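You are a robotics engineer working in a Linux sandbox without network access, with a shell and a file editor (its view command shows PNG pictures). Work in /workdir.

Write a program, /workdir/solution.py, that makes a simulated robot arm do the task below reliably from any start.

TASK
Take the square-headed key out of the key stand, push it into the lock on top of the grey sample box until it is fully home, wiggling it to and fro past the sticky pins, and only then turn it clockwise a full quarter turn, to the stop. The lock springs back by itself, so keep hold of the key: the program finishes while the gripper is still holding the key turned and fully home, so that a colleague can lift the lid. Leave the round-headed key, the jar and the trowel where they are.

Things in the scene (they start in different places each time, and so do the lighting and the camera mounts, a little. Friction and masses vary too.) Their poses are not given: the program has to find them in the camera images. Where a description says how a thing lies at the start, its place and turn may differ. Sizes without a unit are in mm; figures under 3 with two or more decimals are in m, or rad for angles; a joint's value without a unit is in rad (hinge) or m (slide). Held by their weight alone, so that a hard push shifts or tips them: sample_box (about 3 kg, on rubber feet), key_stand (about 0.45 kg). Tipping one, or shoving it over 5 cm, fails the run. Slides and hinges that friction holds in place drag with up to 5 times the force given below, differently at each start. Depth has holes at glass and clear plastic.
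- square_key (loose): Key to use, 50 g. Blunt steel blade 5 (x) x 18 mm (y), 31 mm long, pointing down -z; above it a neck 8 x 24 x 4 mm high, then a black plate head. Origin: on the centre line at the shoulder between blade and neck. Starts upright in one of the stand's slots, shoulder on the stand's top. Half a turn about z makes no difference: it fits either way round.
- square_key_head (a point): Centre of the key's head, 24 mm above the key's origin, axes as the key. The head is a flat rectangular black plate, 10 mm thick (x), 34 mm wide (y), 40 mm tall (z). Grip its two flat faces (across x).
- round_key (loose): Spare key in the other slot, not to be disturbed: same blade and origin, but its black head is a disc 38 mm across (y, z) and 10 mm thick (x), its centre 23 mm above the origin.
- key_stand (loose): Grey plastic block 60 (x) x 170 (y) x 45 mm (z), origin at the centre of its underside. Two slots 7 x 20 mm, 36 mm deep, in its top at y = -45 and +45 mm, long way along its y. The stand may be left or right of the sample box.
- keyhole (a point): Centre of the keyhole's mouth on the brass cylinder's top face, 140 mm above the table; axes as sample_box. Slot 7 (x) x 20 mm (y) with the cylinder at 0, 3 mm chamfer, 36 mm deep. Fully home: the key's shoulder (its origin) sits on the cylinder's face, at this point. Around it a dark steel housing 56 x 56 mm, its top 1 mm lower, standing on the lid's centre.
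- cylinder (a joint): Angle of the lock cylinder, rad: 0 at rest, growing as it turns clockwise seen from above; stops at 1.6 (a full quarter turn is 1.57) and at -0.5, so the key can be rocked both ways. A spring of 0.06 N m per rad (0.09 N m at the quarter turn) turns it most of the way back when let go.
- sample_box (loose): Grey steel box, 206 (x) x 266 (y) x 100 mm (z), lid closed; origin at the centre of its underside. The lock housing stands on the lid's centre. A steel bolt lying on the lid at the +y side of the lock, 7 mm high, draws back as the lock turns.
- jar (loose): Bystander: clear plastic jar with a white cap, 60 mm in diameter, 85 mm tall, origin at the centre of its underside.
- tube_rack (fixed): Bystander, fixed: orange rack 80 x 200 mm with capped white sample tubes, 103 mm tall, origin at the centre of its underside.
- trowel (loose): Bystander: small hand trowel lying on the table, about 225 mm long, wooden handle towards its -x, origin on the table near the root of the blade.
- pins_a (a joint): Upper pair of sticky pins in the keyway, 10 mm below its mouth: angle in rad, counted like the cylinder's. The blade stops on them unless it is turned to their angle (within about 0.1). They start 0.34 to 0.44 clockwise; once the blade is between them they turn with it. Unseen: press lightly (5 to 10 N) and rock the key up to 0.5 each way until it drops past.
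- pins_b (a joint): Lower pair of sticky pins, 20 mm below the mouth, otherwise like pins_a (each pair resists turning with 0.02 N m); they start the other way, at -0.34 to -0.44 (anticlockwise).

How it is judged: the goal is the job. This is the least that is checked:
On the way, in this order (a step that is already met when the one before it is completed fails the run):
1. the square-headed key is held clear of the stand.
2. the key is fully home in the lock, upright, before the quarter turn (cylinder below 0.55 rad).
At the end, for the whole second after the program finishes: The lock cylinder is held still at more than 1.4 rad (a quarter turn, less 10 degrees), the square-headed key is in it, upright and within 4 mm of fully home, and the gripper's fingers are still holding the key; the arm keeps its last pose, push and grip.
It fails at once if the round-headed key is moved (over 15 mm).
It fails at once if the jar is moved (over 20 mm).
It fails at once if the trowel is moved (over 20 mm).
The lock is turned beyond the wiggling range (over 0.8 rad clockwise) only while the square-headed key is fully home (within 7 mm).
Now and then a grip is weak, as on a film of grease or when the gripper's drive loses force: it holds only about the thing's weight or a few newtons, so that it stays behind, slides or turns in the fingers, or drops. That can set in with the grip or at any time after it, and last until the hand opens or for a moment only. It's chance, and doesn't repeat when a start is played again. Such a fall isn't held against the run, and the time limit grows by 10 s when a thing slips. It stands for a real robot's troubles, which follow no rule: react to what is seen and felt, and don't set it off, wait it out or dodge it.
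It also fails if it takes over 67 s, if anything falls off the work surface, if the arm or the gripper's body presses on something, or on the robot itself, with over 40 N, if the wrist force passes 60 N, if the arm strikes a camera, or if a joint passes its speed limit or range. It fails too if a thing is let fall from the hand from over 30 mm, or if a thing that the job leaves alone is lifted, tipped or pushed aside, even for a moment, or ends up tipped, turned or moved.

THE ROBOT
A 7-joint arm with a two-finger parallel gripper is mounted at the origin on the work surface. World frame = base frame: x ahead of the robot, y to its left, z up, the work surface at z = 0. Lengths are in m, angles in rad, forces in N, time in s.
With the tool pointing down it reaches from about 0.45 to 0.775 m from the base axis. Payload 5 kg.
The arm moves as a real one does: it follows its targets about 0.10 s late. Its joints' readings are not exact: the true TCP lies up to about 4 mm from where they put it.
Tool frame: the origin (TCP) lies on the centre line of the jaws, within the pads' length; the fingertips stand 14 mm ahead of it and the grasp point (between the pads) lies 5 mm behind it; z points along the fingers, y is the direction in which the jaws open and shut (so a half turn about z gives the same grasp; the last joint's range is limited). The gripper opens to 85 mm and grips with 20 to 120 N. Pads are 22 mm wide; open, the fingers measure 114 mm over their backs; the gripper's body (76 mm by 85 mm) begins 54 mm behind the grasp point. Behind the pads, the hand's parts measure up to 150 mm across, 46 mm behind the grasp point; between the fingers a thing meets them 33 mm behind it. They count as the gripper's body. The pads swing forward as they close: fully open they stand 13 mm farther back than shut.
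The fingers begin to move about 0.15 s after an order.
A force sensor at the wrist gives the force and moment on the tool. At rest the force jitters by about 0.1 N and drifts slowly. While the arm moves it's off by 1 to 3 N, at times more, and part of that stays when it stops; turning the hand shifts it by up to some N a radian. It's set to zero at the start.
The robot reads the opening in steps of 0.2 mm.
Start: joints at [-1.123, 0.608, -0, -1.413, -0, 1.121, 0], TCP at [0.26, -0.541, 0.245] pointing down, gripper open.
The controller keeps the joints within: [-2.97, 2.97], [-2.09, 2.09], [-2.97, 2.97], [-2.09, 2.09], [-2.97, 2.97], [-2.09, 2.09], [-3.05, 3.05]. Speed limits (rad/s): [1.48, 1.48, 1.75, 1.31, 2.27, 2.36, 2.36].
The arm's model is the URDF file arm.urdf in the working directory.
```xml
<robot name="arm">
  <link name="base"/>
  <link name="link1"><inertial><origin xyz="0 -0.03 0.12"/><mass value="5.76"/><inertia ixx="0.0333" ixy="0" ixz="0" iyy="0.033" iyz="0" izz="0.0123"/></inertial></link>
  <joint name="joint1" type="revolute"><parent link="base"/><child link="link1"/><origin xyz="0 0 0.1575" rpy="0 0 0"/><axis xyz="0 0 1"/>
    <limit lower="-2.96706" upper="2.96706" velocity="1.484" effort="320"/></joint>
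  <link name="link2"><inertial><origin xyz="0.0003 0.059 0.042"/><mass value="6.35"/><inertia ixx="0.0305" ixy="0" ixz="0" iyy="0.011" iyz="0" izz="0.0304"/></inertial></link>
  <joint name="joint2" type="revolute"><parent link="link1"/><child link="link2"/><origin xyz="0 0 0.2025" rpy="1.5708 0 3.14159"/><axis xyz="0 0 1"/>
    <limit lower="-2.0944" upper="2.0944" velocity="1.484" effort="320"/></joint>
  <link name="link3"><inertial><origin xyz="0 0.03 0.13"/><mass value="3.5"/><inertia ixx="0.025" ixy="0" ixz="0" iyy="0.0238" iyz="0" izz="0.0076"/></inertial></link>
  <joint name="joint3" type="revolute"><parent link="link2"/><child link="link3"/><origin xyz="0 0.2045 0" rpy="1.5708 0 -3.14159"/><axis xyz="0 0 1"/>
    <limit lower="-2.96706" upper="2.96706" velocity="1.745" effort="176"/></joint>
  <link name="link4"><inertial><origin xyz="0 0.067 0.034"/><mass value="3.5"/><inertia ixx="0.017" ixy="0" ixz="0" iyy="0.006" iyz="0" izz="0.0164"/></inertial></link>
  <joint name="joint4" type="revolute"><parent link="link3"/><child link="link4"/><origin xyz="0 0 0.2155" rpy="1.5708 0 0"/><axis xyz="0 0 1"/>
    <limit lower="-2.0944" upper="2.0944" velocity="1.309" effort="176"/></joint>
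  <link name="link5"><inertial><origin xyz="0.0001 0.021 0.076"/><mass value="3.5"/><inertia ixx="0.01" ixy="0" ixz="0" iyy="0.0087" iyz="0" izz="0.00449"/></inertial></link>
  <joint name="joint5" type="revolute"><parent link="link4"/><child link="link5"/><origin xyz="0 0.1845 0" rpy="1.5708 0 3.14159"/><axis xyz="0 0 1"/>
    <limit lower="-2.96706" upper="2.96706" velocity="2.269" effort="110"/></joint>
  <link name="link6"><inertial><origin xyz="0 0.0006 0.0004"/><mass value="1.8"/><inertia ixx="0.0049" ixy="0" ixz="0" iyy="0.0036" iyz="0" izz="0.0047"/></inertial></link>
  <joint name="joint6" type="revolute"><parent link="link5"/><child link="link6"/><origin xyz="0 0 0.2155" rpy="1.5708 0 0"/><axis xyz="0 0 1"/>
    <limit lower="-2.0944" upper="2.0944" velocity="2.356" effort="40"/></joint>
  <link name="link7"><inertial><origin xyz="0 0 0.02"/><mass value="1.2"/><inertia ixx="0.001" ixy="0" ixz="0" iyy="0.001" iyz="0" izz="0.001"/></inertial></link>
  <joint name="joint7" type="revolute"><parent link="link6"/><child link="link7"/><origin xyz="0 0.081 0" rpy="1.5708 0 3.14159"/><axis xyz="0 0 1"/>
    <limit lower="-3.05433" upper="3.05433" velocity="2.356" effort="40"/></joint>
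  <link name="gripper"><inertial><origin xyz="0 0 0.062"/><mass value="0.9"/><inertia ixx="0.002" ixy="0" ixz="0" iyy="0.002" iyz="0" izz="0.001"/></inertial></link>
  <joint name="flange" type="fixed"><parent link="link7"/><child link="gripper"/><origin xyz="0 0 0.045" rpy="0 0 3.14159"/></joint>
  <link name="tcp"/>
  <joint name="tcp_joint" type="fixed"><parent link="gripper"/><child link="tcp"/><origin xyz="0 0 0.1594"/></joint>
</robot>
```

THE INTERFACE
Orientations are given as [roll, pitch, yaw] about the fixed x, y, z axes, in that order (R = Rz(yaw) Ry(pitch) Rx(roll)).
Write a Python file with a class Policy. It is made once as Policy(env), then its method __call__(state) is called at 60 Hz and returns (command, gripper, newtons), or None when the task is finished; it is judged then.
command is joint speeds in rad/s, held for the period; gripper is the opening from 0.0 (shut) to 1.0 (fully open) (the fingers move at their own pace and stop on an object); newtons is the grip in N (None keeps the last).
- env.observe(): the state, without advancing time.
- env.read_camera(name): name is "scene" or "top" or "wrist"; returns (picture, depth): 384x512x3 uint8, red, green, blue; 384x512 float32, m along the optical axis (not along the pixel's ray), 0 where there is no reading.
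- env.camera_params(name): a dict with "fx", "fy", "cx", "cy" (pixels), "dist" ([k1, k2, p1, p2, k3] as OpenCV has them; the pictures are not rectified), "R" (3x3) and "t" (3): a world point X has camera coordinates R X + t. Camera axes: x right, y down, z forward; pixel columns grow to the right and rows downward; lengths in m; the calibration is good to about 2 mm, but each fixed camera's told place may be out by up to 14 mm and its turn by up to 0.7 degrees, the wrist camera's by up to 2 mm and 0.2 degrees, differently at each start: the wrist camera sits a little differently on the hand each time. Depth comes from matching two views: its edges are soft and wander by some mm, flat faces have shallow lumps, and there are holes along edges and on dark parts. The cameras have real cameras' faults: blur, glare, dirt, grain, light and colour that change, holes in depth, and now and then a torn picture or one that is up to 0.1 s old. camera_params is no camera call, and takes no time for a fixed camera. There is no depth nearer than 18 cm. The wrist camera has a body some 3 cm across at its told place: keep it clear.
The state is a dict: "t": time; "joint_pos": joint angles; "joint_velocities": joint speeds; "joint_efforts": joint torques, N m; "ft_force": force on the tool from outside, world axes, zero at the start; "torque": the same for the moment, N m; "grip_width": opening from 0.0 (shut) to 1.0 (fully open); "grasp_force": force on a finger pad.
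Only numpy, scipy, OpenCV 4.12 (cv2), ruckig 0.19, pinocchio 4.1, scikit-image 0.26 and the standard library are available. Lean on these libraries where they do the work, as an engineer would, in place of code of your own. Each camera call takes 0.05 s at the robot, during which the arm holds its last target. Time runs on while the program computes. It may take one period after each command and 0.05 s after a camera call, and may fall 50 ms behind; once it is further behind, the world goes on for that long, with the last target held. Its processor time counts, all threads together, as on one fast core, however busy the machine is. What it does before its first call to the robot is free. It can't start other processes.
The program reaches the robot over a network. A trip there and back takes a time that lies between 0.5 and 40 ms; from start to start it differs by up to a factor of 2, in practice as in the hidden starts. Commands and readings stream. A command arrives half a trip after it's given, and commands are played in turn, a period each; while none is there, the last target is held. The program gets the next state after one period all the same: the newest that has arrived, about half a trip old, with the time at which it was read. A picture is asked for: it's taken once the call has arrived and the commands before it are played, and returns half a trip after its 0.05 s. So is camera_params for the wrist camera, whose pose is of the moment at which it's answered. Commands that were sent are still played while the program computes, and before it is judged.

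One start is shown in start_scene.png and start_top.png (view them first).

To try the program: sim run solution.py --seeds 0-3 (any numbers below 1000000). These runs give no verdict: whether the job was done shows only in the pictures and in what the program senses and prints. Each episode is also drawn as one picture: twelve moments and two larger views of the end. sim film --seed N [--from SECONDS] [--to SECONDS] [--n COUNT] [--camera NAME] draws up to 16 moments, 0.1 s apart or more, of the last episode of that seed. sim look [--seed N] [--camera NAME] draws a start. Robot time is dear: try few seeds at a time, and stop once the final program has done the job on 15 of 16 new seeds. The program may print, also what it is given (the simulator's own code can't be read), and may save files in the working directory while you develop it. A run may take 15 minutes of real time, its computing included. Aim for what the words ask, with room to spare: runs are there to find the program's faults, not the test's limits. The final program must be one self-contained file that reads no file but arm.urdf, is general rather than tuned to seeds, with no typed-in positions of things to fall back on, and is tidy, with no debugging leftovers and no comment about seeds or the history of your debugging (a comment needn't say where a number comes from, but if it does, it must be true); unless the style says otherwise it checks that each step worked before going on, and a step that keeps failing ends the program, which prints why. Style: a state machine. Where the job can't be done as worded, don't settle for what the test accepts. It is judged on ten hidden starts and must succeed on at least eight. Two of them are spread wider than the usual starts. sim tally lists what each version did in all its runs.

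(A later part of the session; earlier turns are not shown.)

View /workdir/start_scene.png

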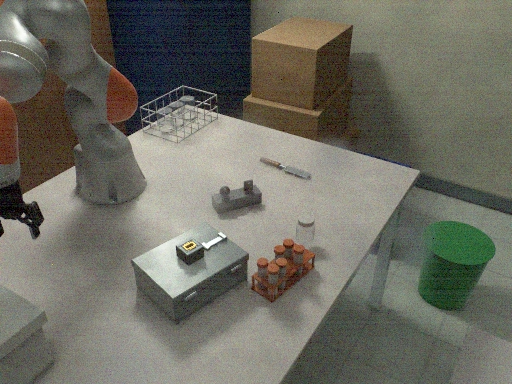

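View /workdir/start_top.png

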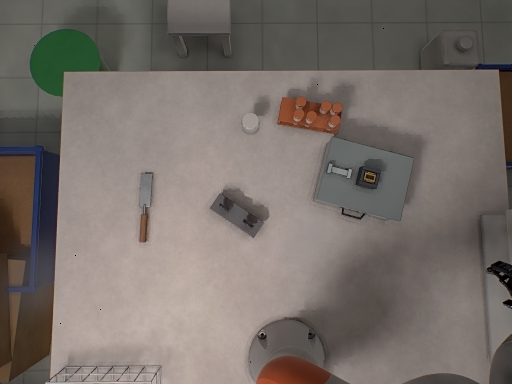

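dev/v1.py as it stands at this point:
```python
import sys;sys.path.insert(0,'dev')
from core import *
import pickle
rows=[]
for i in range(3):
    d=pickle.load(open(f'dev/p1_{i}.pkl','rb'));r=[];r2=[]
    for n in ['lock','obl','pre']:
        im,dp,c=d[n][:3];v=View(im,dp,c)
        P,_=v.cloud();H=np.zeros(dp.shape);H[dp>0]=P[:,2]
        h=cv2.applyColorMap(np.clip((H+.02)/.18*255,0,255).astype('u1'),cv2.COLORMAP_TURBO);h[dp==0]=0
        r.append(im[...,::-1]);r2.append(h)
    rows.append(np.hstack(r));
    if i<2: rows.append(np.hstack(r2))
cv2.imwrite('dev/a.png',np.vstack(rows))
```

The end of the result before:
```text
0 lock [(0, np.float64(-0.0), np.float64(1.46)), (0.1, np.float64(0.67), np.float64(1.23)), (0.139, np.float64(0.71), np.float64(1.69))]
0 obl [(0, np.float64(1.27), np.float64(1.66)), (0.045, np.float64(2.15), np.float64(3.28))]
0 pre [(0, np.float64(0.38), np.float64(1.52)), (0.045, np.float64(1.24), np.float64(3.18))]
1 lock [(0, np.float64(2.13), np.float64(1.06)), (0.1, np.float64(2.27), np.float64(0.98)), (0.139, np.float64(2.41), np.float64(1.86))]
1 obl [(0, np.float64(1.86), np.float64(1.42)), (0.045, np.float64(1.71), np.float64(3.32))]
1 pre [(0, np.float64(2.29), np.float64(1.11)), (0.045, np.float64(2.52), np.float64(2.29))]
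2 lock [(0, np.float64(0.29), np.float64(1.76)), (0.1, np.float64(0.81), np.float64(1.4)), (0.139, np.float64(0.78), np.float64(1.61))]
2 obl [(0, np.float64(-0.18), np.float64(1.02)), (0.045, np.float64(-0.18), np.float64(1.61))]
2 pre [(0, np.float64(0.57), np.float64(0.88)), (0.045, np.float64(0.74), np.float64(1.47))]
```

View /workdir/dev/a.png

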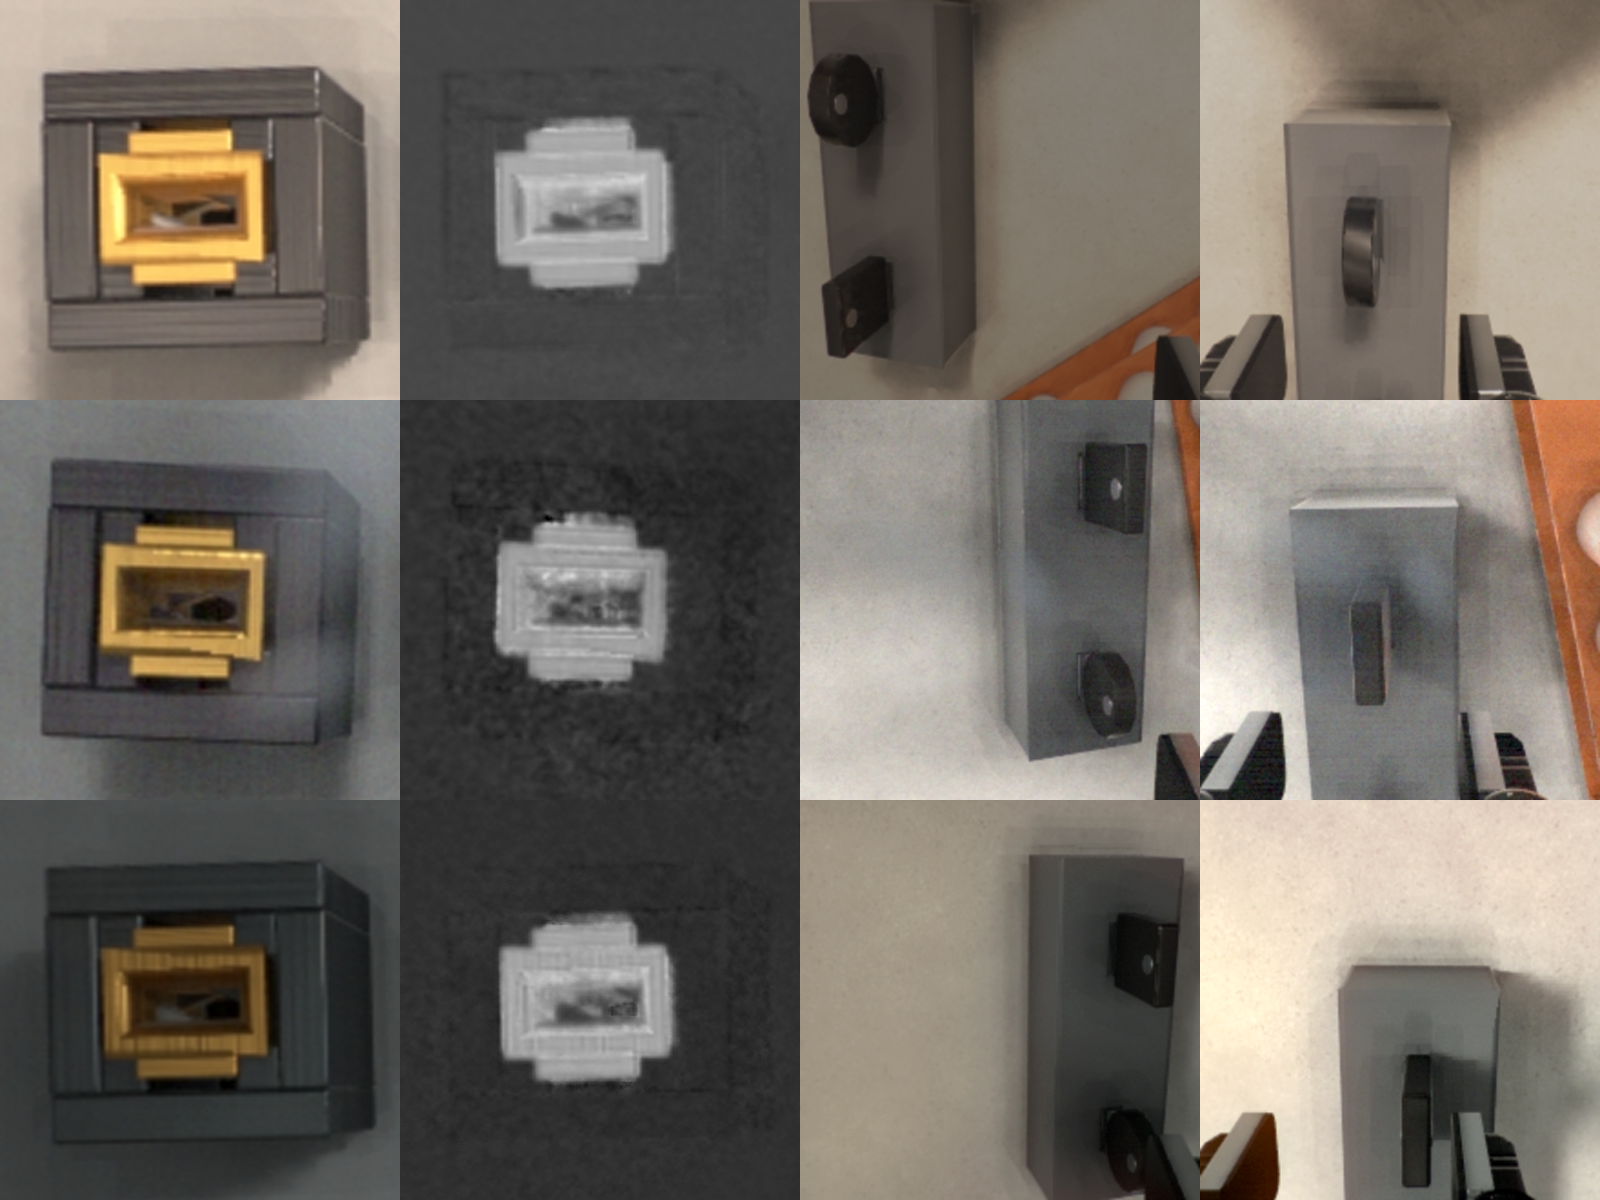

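```bash
cd /workdir; cat > dev/fine.py <<'E'
from scipy.ndimage import map_coordinates
BRASS = 1e-3 * np.array([(10.7, -16.2), (10.7, -10), (15.5, -10), (15.5, 10), (10.7, 10), (10.7, 16.2),
                         (-10.7, 16.2), (-10.7, 10), (-15.5, 10), (-15.5, -10), (-10.7, -10), (-10.7, -16.2)])
def plate(outline):
    return np.array([(x, y, z) for x in (-0.005, 0.005) for y, z in outline])
SQUARE_HEAD = plate([(y, z) for y in (-0.017, 0.017) for z in (0.004, 0.044)])
ROUND_HEAD = plate([(0.019 * np.cos(a), 0.023 + 0.019 * np.sin(a)) for a in np.arange(24) * np.pi / 12])

def lattice(*axes):
    return np.stack(np.meshgrid(*axes, indexing="ij"), -1).reshape(-1, len(axes))
def span(half, step):
    return np.arange(-half, half + step / 2, step)

def outline_contrast(view, channel, polygon, shifts, gap=1.5, cap=0.3, samples=100):
    """Mean step of `channel` from outside to inside a 3-D polygon's picture, for each shift."""
    uv = view.project(polygon)
    edge = np.roll(uv, -1, 0) - uv
    length = np.linalg.norm(edge, axis=1)
    along = np.interp((np.arange(samples) + 0.5) / samples * length.sum(), np.r_[0, length.cumsum()], np.arange(len(uv) + 1))
    i = along.astype(int)
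    points = polygon[i] + (along - i)[:, None] * (np.roll(polygon, -1, 0) - polygon)[i]
    inward = np.c_[-edge[i, 1], edge[i, 0]] / length[i, None] * np.sign(cv2.contourArea(uv.astype(np.float32), True))
    at = view.project(points + shifts[:, None])
    def read(uv):
        return cv2.remap(channel, uv.astype(np.float32), None, cv2.INTER_LINEAR, borderMode=cv2.BORDER_REPLICATE)
    return np.tanh((read(at + gap * inward) - read(at - gap * inward)) / cap).mean(1)

def silhouette(view, vertices):
    return vertices[cv2.convexHull(view.project(vertices).astype(np.float32), returnPoints=False)[:, 0]]

def darkness(view):
    return -np.log(cv2.GaussianBlur(view.image.astype(np.float32).mean(2), (0, 0), 0.8) + 8)

def fit_lock(view, centre, yaw):
    P, _ = view.cloud(2)
    top = P[(np.linalg.norm(P[:, :2] - centre[:2], axis=1) < 0.07) & (np.abs(P[:, 2] - 0.139) < 0.012)]
    centre = np.median(top, 0)
    lid = P[(np.linalg.norm(P[:, :2] - centre[:2], axis=1) < 0.095) & (np.abs(P[:, 2] - 0.1) < 0.012)]
    centre[2] = (centre[2] + 0.001 + np.median(lid[:, 2]) + 0.04) / 2
    f = cv2.GaussianBlur(view.image.astype(np.float32), (0, 0), 0.8)
    u, v = view.project(centre).astype(int)
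    patch = f[max(v-60,0):v+60, max(u-60,0):u+60].reshape(-1, 3)
    f /= np.median(patch, 0) + 1
    yellow = (f[..., 0] + f[..., 1]) / 2 - f[..., 2]
    yellow /= np.percentile(yellow[max(v-60,0):v+60, max(u-60,0):u+60], 97)
    for reach, step, turn, gap in ((0.012, 0.001, 0.06, 2.5), (0.0012, 0.0002, 0.012, 1.3)):
        shifts = lattice(span(reach, step), span(reach, step), [0.0])
        yaws = yaw + turn * np.arange(-3, 4)
        score = np.array([outline_contrast(view, yellow, centre + np.c_[BRASS, 0 * BRASS[:, 0]] @ rot_z(a).T, shifts, gap, 0.8) for a in yaws])
        i, j = np.unravel_index(score.argmax(), score.shape)
        centre, yaw = centre + shifts[j], yaws[i]
    return centre, yaw, score.max()

def fit_stand(views, centre, yaw):
    P = np.vstack([v.cloud(2)[0] for v in views])
    L = (P - [*centre[:2], 0]) @ rot_z(yaw)
    near = (np.abs(L[:, 0]) < 0.02) & (np.abs(L[:, 1]) < 0.07) & (np.abs(L[:, 2] - 0.045) < 0.01)
    z = np.median(L[near, 2])
    return z

def fit_head(view, head, origin, yaw, reach):
    dark = darkness(view)
    for r, step in ((reach, 0.001), (0.001, 0.00025)):
        shifts = lattice(span(r, step), span(r, step), [0.0])
        score = outline_contrast(view, dark, silhouette(view, origin + head @ rot_z(yaw).T), shifts)
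        origin = origin + shifts[score.argmax()]
    return origin, score.max()

def fit_stand(view, centre, yaw):
    P, _ = view.cloud()
    L = (P - [*centre[:2], 0]) @ rot_z(yaw)
    near = (np.abs(L[:, 0]) < 0.02) & (np.abs(L[:, 1]) < 0.07) & (np.abs(L[:, 2] - 0.045) < 0.01)
    centre = np.array([*centre[:2], np.median(L[near, 2])])
    H = np.zeros(view.depth.shape, np.float32)
    off = P[:, 2] - centre[2]
    H[view.depth > 0] = np.where(np.abs(off) < 0.003, 1, np.where(off < 0, -1, 0))
    H = cv2.GaussianBlur(H, (0, 0), 2)
    rect = np.array([(-1, -1, 0), (1, -1, 0), (1, 1, 0), (-1, 1, 0)]) * [0.03, 0.085, 0]
    for reach, step, turn, gap in ((0.03, 0.003, 0.04, 7), (0.004, 0.0005, 0.01, 3)):
        shifts = lattice(span(reach, step), span(reach, step), [0.0])
        yaws = yaw + turn * np.arange(-4, 5)
        score = np.array([outline_contrast(view, H, centre + rect @ rot_z(a).T, shifts, gap, 2) for a in yaws])
        i, j = np.unravel_index(score.argmax(), score.shape)
        centre, yaw = centre + shifts[j], yaws[i]
    return centre, yaw, score.max()
E
cat > dev/t2.py <<'E'
exec(open('dev/core.py').read());exec(open('dev/fine.py').read())
import pickle,time
np.set_printoptions(precision=4,suppress=True)
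for i in range(3):
    d=pickle.load(open(f'dev/p1_{i}.pkl','rb'));box,stand=d['coarse']
    t=time.time();print(fit_lock(View(*d['lock'][:3]),np.array(box[1:3]),box[3]),time.time()-t)
    v=View(*d['obl'][:3]);v2=View(*d['pre'][:3])
    t=time.time();c,yaw,s=fit_stand(v,np.array(stand[1:3]),stand[3]);print(c,yaw,s,time.time()-t,fit_stand(v2,c,yaw))
    for sgn in (1,-1):
        o=c+rot_z(yaw)[:,1]*.045*sgn
        for vv in (v,v2):
          for nm,h in (('sq',SQUARE_HEAD),('ro',ROUND_HEAD)):
            p,s=fit_head(vv,h,o,yaw,.005);print('   ',sgn,nm,(p-o)@rot_z(yaw)*1000,round(s,2),end='')
          print()
E
python dev/t2.py
```

```text
(array([0.4333, 0.2196, 0.1407]), np.float64(-0.2901592653589793), np.float32(0.6290695)) 0.0532228946685791
[ 0.5485 -0.0595  0.0468] 0.6532251157578451 0.46491745 0.05253005027770996 (array([ 0.5465, -0.059 ,  0.0458]), np.float64(0.6432251157578451), np.float32(0.2553873))
    1 sq [2.3135 1.3776 0.    ] 0.59    1 ro [-0.6422  0.8063  0.    ] 0.83
    1 sq [-0.5612 -1.1446  0.    ] 0.57    1 ro [-0.5368  1.3553  0.    ] 0.74
    -1 sq [-0.4437  0.6543  0.    ] 0.83    -1 ro [-0.8752  2.5586  0.    ] 0.67
    -1 sq [-0.9218  2.9091  0.    ] 0.59    -1 ro [-0.4882  6.355   0.    ] 0.63
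(array([0.6281, 0.1309, 0.1424]), np.float64(-0.07090658503988659), np.float32(0.6311161)) 0.04369616508483887
[ 0.678  -0.2345  0.0464] 0.19453292519943297 0.5107307 0.06096029281616211 (array([ 0.68  , -0.233 ,  0.0474]), np.float64(0.19453292519943297), np.float32(0.27064773))
    1 sq [1.665  0.6912 0.    ] 0.77    1 ro [ 0.5909 -0.8808  0.    ] 0.58
    1 sq [-0.5316 -2.6981  0.    ] 0.31    1 ro [-0.5763 -4.2182  0.    ] 0.44
    -1 sq [ 1.6723 -1.8583  0.    ] 0.64    -1 ro [0.0447 1.52   0.    ] 0.79
    -1 sq [ 0.2043 -2.8431  0.    ] 0.44    -1 ro [ 1.717  -0.3383  0.    ] 0.55
(array([ 0.4871, -0.3057,  0.1408]), np.float64(0.26834609527920616), np.float32(0.64660966)) 0.04552650451660156
[0.618  0.0905 0.0449] -0.25434609527920615 0.43819436 0.060440778732299805 (array([0.619 , 0.0915, 0.0459]), np.float64(-0.25434609527920615), np.float32(0.22412564))
    1 sq [0.1162 0.5468 0.    ] 0.85    1 ro [0.663  0.4307 0.    ] 0.65
    1 sq [0.9049 0.4936 0.    ] 0.84    1 ro [ 0.7209 -5.7537  0.    ] 0.82
    -1 sq [ 3.5615 -4.7569  0.    ] 0.49    -1 ro [ 1.7034 -0.5904  0.    ] 0.67
    -1 sq [ 0.9871 -1.8098  0.    ] 0.27    -1 ro [1.0357 5.9521 0.    ] 0.3
```

```bash
cd /workdir; cat dev/core.py dev/fine.py > dev/probe2.py; cat >> dev/probe2.py <<'E'
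import pickle,os
np.set_printoptions(precision=4,suppress=True)
UP=np.array([0,0,1.])
class Policy(Base):
    def snap(self,name,cam='wrist'):
        im,dp=self.env.read_camera(cam);c=self.env.camera_params(cam)
        self.log[name]=(im,dp,c,self.state['joint_pos'],self.q.copy())
        v=View(im,dp,c)
        if cam=='wrist':
            v.centre=v.centre+self.arm.fk(self.q)[1]@self.off; v.t=-v.R@v.centre
        return v
    def __call__(s,st):
        r=Base.__call__(s,st)
        p,R=s.arm.fk(s.q);pa,Ra=s.arm.fk(st['joint_pos'])
        s.tr.append([st['t'],*p,np.arctan2(R[1,0],R[0,0]),*pa,np.arctan2(Ra[1,0],Ra[0,0]),*st['ft_force'],*st['torque'],st['grip_width']*85,st['grasp_force']])
        if r is None:
            s.log['tr']=np.array(s.tr)
            pickle.dump(s.log,open(f'/workdir/dev/p2_{int(abs(s.log["lock"][0][1])*1000)}.pkl','wb'))
        return r
    def servo(s,push,rate,vmax=0.004):
        F=s.state['ft_force']-s.tare
        n=np.linalg.norm(F[:2])
        s.p[:2]+=DT*0.0003*F[:2]*max(0,1-2/(n+1e-9))
        s.p[2]+=DT*np.clip(0.0003*(F[2]-push) if F[2]>2 else -vmax,-vmax,0.01)
        s.turn+=rate*DT
        return s.arm.ik(s.p,pointing_down(s.yaw-s.turn),s.q)
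    def run(s):
        s.log={};s.tr=[];s.off=np.zeros(3)
        box,stand=survey(s.snap('top','top'))
        p=np.array([box[1],box[2],0.225]);q=s.arm.solve(p,pointing_down(box[3]+np.pi/2))
        q1=q.copy();q1[6]+=2.6
        m=[]
        for k,qq in enumerate((q1,q)):
            yield from s.move_joints(qq); yield from s.wait(0.3)
            m.append((*fit_lock(s.snap(f'lock{k}'),p,box[3]),s.arm.fk(qq)[1]));print(m[-1][:3])
        s.off[:2]=np.linalg.solve((m[0][3]-m[1][3])[:2,:2],(m[1][0]-m[0][0])[:2])
        lock=m[1][0]+m[1][3]@s.off;lyaw=(m[0][1]+m[1][1])/2;print('off',s.off,lock)
        s.log['lock']=(lock,lyaw,s.off)
        R=pointing_down(stand[3]+np.pi/2); c=np.array([stand[1],stand[2],0.069])
        side=-1 if np.hypot(*c[:2])>0.6 else 1
        ax=rot_z(stand[3])
        Rt=pin.exp3(ax[:,1]*side*0.4)@R
        p=c+ax[:,0]*side*0.085-ax[:,1]*0.04+np.array([0,0,0.13])
        yield from s.move_line(p,Rt); yield from s.wait(0.3)
        v=s.snap('obl');c,yaw,sc=fit_stand(v,c,stand[3]);print(c,yaw,sc)
        f={(g,k):fit_head(v,h,c+rot_z(yaw)[:,1]*.045*g,yaw,.003) for g in (1,-1) for k,h in enumerate((SQUARE_HEAD,ROUND_HEAD))}
        vote=f[1,0][1]-f[1,1][1]-f[-1,0][1]+f[-1,1][1];g=1 if vote>0 else -1
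        key=f[g,0][0];print('vote',vote,(key-c)@rot_z(yaw),[round(float(x[1]),2) for x in f.values()])
        R=pointing_down(yaw+np.pi/2);s.opening=0.45
        yield from s.move_line(key+UP*0.10,R)
        yield from s.move_line(key+UP*0.023,R,0.12)
        yield from s.wait(0.2);s.snap('a_open')
        s.opening=0
        yield from s.wait(0.9);s.snap('b_closed')
        yield from s.move_line(key+UP*0.07,R,0.06)
        yield from s.wait(0.2);s.snap('c_lifted')
        p=key.copy();p[2]=lock[2]+0.023+0.031+0.025
        yield from s.move_line(p,R)
        s.yaw=lyaw+np.pi/2;R=pointing_down(s.yaw)
        yield from s.move_line(lock+UP*(0.054+0.025),R)
        yield from s.move_line(lock+UP*(0.054+0.003),R)
        yield from s.wait(0.4);s.snap('d_above')
        s.tare=s.state['ft_force'].copy();t0=s.state['torque'][2]
        s.p=lock+UP*0.057;s.turn=0
        depth=lambda:lock[2]+0.054-s.p[2]
        Fz=lambda:s.state['ft_force'][2]-s.tare[2]
        for k,goal in enumerate((0.5,-0.5,None)):
            while Fz()<5 and depth()<0.034: yield s.servo(7,0)
            for _ in range(30): yield s.servo(7,0)
            print('stop',depth(),s.state['t']);s.snap(f'e_stop{k}')
            if goal is None: break
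            d0=depth()
            while abs(s.turn-goal)>0.01 and depth()<d0+0.002: yield s.servo(7,0.4*np.sign(goal-s.turn) if Fz()>3 else 0)
            print('turn',s.turn,depth())
        if depth()>0.028:
            while s.turn<1.78 and abs(s.state['torque'][2]-t0)<0.45: yield s.servo(7,0.6 if s.turn<1.5 else 0.15)
            for _ in range(30): yield s.servo(7,0)
            print('end',s.turn);s.snap('f_end')
E
sim run dev/probe2.py --seeds 2,3
cat > dev/v3.py <<'E'
import pickle,glob,numpy as np,cv2
try:
    import matplotlib; print('mpl')
except Exception as e: print(e)
rows=[]
for f in sorted(glob.glob('dev/p2_*.pkl')):
    d=pickle.load(open(f,'rb'))
    ims=[cv2.resize((255*(d[k][0][150:384,150:310,::-1]/255)**.6).astype('u1'),None,fx=2,fy=2,interpolation=cv2.INTER_CUBIC) if k in d else np.zeros((468,320,3),'u1') for k in ['a_open','c_lifted','d_above','e_stop0','e_stop2','f_end']]
    rows.append(np.hstack(ims))
cv2.imwrite('dev/a.png',np.vstack(rows))
E
python dev/v3.py
```

View /workdir/dev/a.png

```text
seed 2: ran (34.55 s, 0.66 s of it while the program computed)
  peaks (forces smoothed over 0.04 s; joint_speed as a share of its limit): {'wrist_N': 8.65, 'joint_speed': 0.85}
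  printed:
    (array([0.5434, 0.1345, 0.1404]), np.float64(-0.25634609527920615), np.float32(0.66811526))
    (array([0.5438, 0.1317, 0.1403]), np.float64(-0.24434609527920614), np.float32(0.6653602))
    off [ 0.0015 -0.0002  0.    ] [0.544  0.1331 0.1403]
    [ 0.5065 -0.166   0.0455] -0.19453292519943294 0.47693405
    vote 0.49402732 [0.0012 0.0452 0.    ] [0.87, 0.61, 0.62, 0.86]
    stop 0.010209674212220049 19.3583
    turn 0.19999999999999987 0.012215227675804463
    stop 0.019980980278438115 22.8417
    turn -0.30666666666666637 0.021991260092521225
    stop 0.03088565980050642 27.825
    end 1.7733333333333292
seed 3: ran (22.5 s, 0.65 s of it while the program computed)
  peaks (forces smoothed over 0.04 s; joint_speed as a share of its limit): {'wrist_N': 6.78, 'joint_speed': 0.85}
  printed:
    (array([ 0.4721, -0.2832,  0.1414]), np.float64(0.046906585039886595), np.float32(0.633853))
    (array([ 0.4711, -0.2833,  0.1414]), np.float64(0.046906585039886595), np.float32(0.6216185))
    off [-0.0001  0.0005  0.    ] [ 0.4716 -0.2834  0.1414]
    [0.51   0.0895 0.0463] -0.11471975511965976 0.4755666
    vote -0.24055958 [-0.0007 -0.0476  0.    ] [0.71, 0.88, 0.81, 0.74]
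    stop 0.0006562421481264569 16.35
    turn 0.4933333333333327 0.0007677411937190015
    stop 0.0007694866175168846 18.1333
    turn -0.4933333333333326 0.0008629222381113522
    stop 0.0008913733851759198 21.15
seed 2 drawn, picture: /workdir/pics/film_7_2.png
seed 3 drawn, picture: /workdir/pics/film_7_3.png
2 run
No module named 'matplotlib'
```

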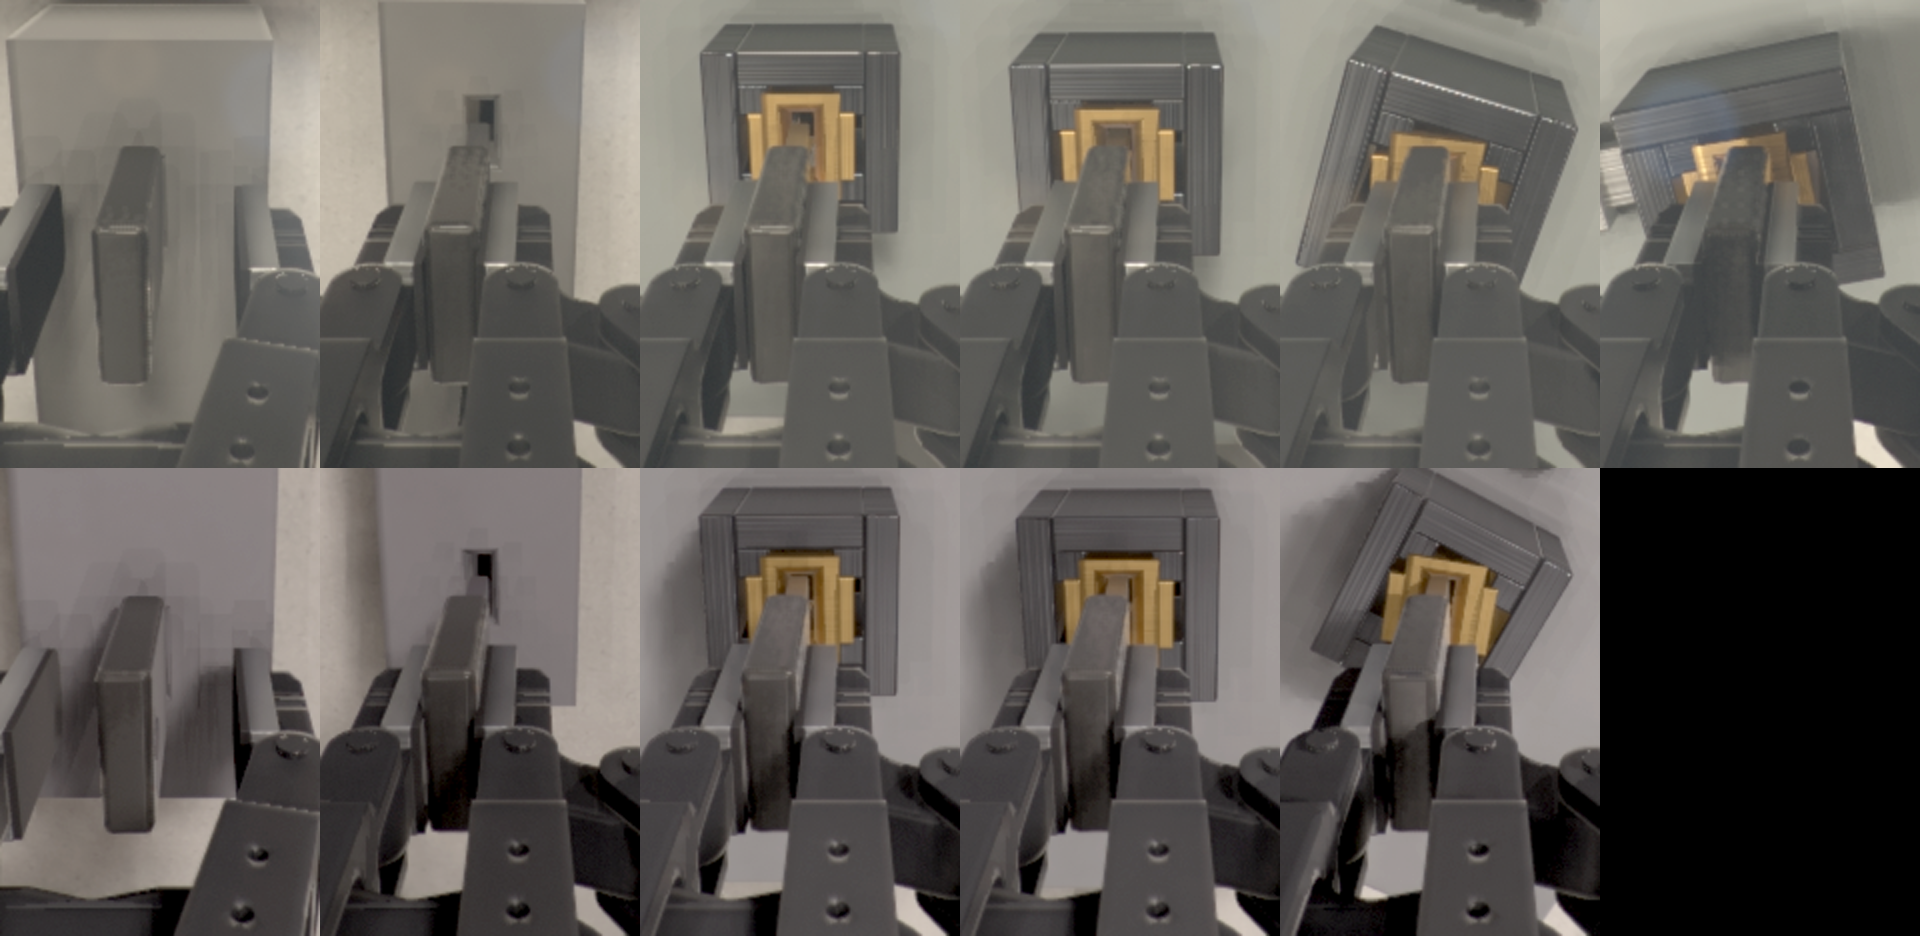

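```bash
cd /workdir; cat > dev/plot.py <<'E'
import pickle,sys,numpy as np,cv2
def plot(f,t0,t1=99):
    d=pickle.load(open(f,'rb'));tr=d['tr'];tr=tr[(tr[:,0]>t0)&(tr[:,0]<t1)];t=tr[:,0];lock=d['lock'][0]
    P=[('xy mm',(tr[:,1:3]-lock[:2])*1000,(-6,6)),('z mm',(tr[:,[3,7]]-lock[2])*1000,(10,65)),('turn',-(np.unwrap(tr[:,[4,8]],axis=0)-d['lock'][1]-np.pi/2+1)%(2*np.pi)*0+((d['lock'][1]+np.pi/2-tr[:,[4,8]]+1)%np.pi-1),(-.6,1.9)),('F',tr[:,9:12],(-8,16)),('T',tr[:,12:15],(-.8,.8)),('width',tr[:,15:16],(6,16)),('gf',tr[:,16:17],(0,130))]
    out=[]
    for n,Y,(a,b) in P:
        h=220 if n in('F','T','z mm') else 120
        im=np.full((h,1600,3),255,'u1');X=lambda t_:(t_-t[0])/(t[-1]-t[0])*1540+50
        for s in range(int(t[0])+1,int(t[-1])+1):
            cv2.line(im,(int(X(s)),0),(int(X(s)),h),(225,)*3);cv2.putText(im,str(s),(int(X(s)),h-3),0,.35,(0,0,0))
        for y in np.linspace(a,b,7)[1:-1]:
            yy=int(h-(y-a)/(b-a)*h);cv2.line(im,(50,yy),(1600,yy),(225,)*3);cv2.putText(im,f'{y:.2f}',(0,yy),0,.35,(0,0,0))
        for k in range(Y.shape[1]):
            cv2.polylines(im,[np.c_[X(t),np.clip(h-(Y[:,k]-a)/(b-a)*h,-5,h+5)].astype('i4')],False,[(0,0,255),(0,150,0),(255,0,0)][k])
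        cv2.putText(im,n,(60,14),0,.5,(0,0,0));im[-1]=0;out.append(im)
    return np.vstack(out)
if __name__=='__main__':
    cv2.imwrite(sys.argv[1],plot(sys.argv[2],*map(float,sys.argv[3:])))
E
ls dev; python dev/plot.py dev/a.png dev/p2_133.pkl 10;python dev/plot.py dev/b.png dev/p2_283.pkl 9
```

View /workdir/dev/a.png

View /workdir/dev/b.png

```text
a.png
core.py
fine.py
p0_0.pkl
p0_1.pkl
p1_0.pkl
p1_1.pkl
p1_2.pkl
p2_133.pkl
p2_283.pkl
plot.py
probe0.py
probe1.py
probe2.py
t1.py
t2.py
v0.py
v1.py
v2.py
v3.py
```

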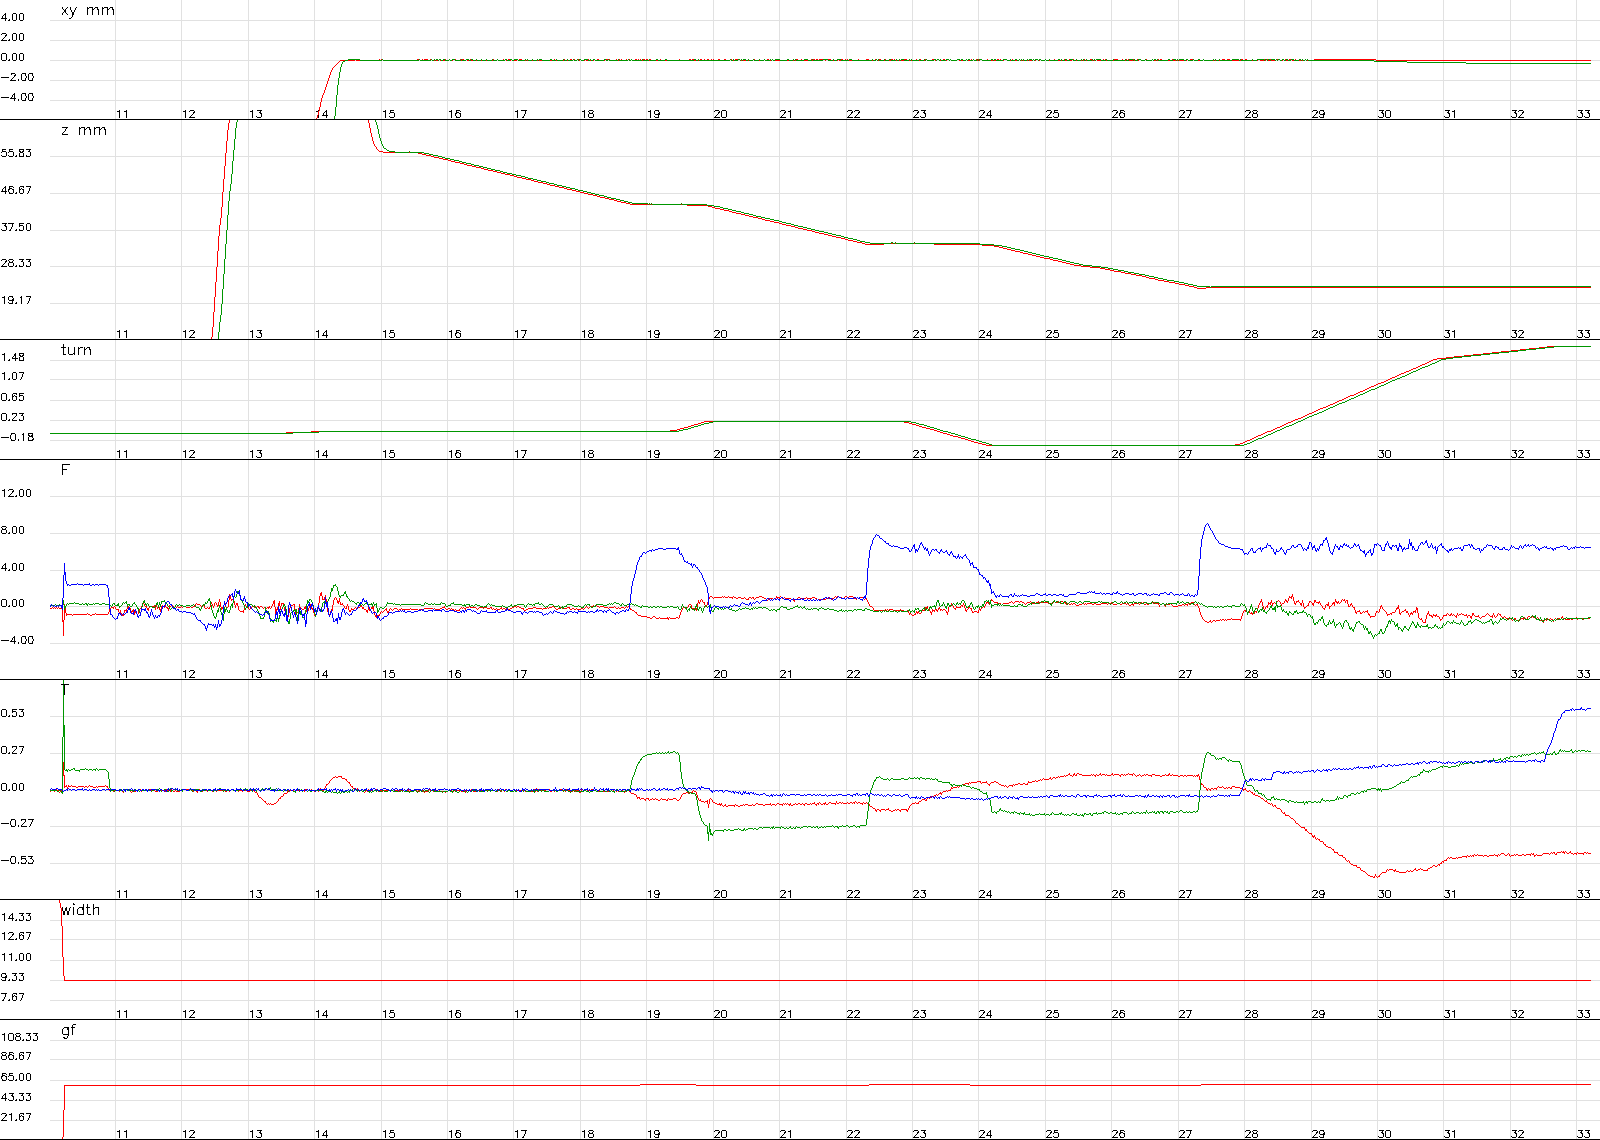

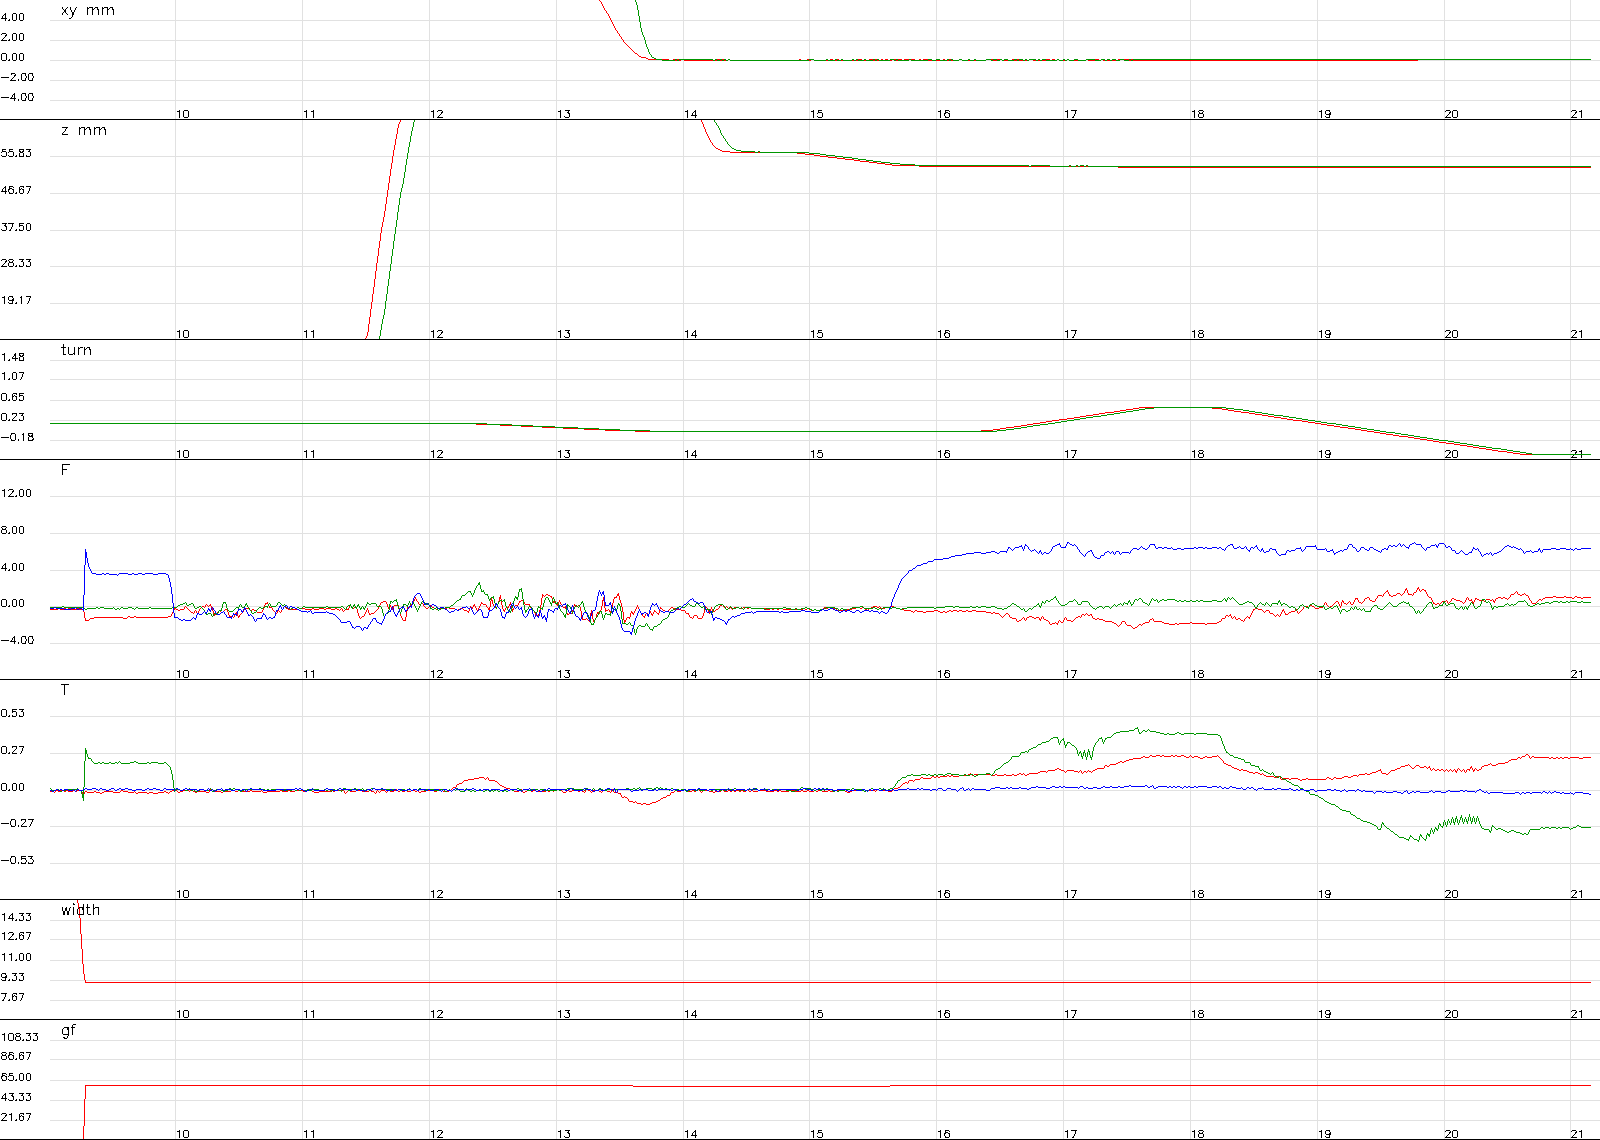

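```bash
cd /workdir; cat > dev/t3.py <<'E'
exec(open('dev/core.py').read());exec(open('dev/fine.py').read())
import pickle,time,glob
np.set_printoptions(precision=4,suppress=True)
arm=Arm()
def edge_map(view,grad,half):
    xs,zs=span(.05,.00025),np.arange(-.05,.09,.002)
    X=lattice(xs,zs,np.linspace(-half,half,9))[:,[0,2,1]].reshape(len(xs)*len(zs),9,3)
    g=cv2.remap(grad,view.project(X).astype('f4'),None,cv2.INTER_LINEAR)
    return g.mean(1).reshape(len(xs),len(zs))
rows=[]
for f in sorted(glob.glob('dev/p2_*.pkl')):
    d=pickle.load(open(f,'rb'));off=d['lock'][2];r=[]
    tr=d['tr'];k=tr[:,0]<6;print('free torque',tr[k,12:15][::25].T, tr[k,9:12][::25].T)
    for k in ['a_open','c_lifted','d_above','e_stop0','e_stop2','f_end']:
        v=View(*d[k if k in d else 'e_stop2'][:3]);p,R=arm.fk(d[k if k in d else 'e_stop2'][3])
        v.centre=R.T@(v.centre-p)+off;v.R=v.R@R;v.t=-v.R@v.centre
        im=cv2.resize((255*(v.image[...,::-1]/255)**.6).astype('u1'),None,fx=3,fy=3,interpolation=cv2.INTER_CUBIC)
        for (x,z,h) in [(.009,.054,.0025),(.017,.019,.005),(.017,-.021,.005),(-.017,-.021,.005)]:
            for s in(1,-1):
                u=(v.project(np.array([x,s*h,z]))*3+1).astype(int);cv2.circle(im,tuple(u.tolist()),2,(0,0,255),-1)
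        g=cv2.Sobel(darkness(v),-1,0,1)/8
        gi=cv2.resize(np.clip(128+g*1000,0,255).astype('u1'),None,fx=3,fy=3)
        r.append(np.hstack([im[570:1100,570:750],cv2.cvtColor(gi[570:1100,600:730],cv2.COLOR_GRAY2BGR)]))
    rows.append(np.hstack(r))
cv2.imwrite('dev/a.png',np.vstack(rows))
E
python dev/t3.py
```

View /workdir/dev/a.png

```text
free torque [[ 0.0008 -0.1387 -0.0311 -0.011   0.1873 -0.004  -0.0034  0.0011  0.0001
  -0.0033 -0.0201 -0.0106  0.0529]
 [ 0.0041  0.1423 -0.0634 -0.0647  0.0286 -0.0034 -0.0065 -0.004  -0.
  -0.0094  0.0025  0.0001 -0.0333]
 [-0.0023 -0.0027  0.0033  0.0075 -0.0041 -0.0048 -0.0082  0.0008 -0.0066
  -0.0014  0.009   0.0093  0.0015]] [[ 0.     -3.1465 -0.7698  2.4776  0.4233  0.078   0.2481  1.4881  0.8182
  -1.404   0.047  -0.059   0.2454]
 [ 0.     -3.1882 -1.3963 -2.004   5.9441 -0.2394  0.0473  0.3787  0.4287
   0.4658  0.1888  0.1153  0.8137]
 [ 0.      0.1078 -2.256  -0.9202 -0.4503 -0.0452 -0.0582  0.5238  0.3842
  -0.0486 -0.0881  0.0247  1.0042]]
free torque [[-0.0021 -0.1398  0.1415  0.0013 -0.0105 -0.0051 -0.009  -0.0068  0.0007
  -0.0049 -0.084  -0.0078 -0.03  ]
 [-0.0029  0.1273 -0.1166 -0.0051  0.0099 -0.0018 -0.0031  0.012  -0.0029
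   0.0031  0.0086 -0.1444 -0.285 ]
 [-0.0045 -0.0034 -0.0005 -0.0121 -0.0085  0.0015 -0.0027  0.0002  0.0043
   0.0019  0.004  -0.0078  0.0055]] [[ 0.     -2.8209  2.5932 -0.2217  0.5415  0.7167 -1.9217 -0.5437 -0.2813
  -0.2579 -0.9077  0.6044 -1.0316]
 [ 0.     -2.4608  2.4552 -0.0972  0.2918 -0.0546  0.6414  0.3862  0.291
  -0.2811 -0.2288 -0.2696  1.3081]
 [ 0.      0.0418  1.4836 -0.1149 -0.2986 -1.1407 -0.6037 -0.3072  0.2331
  -0.0964 -0.5096 -1.1419  1.74  ]]
```

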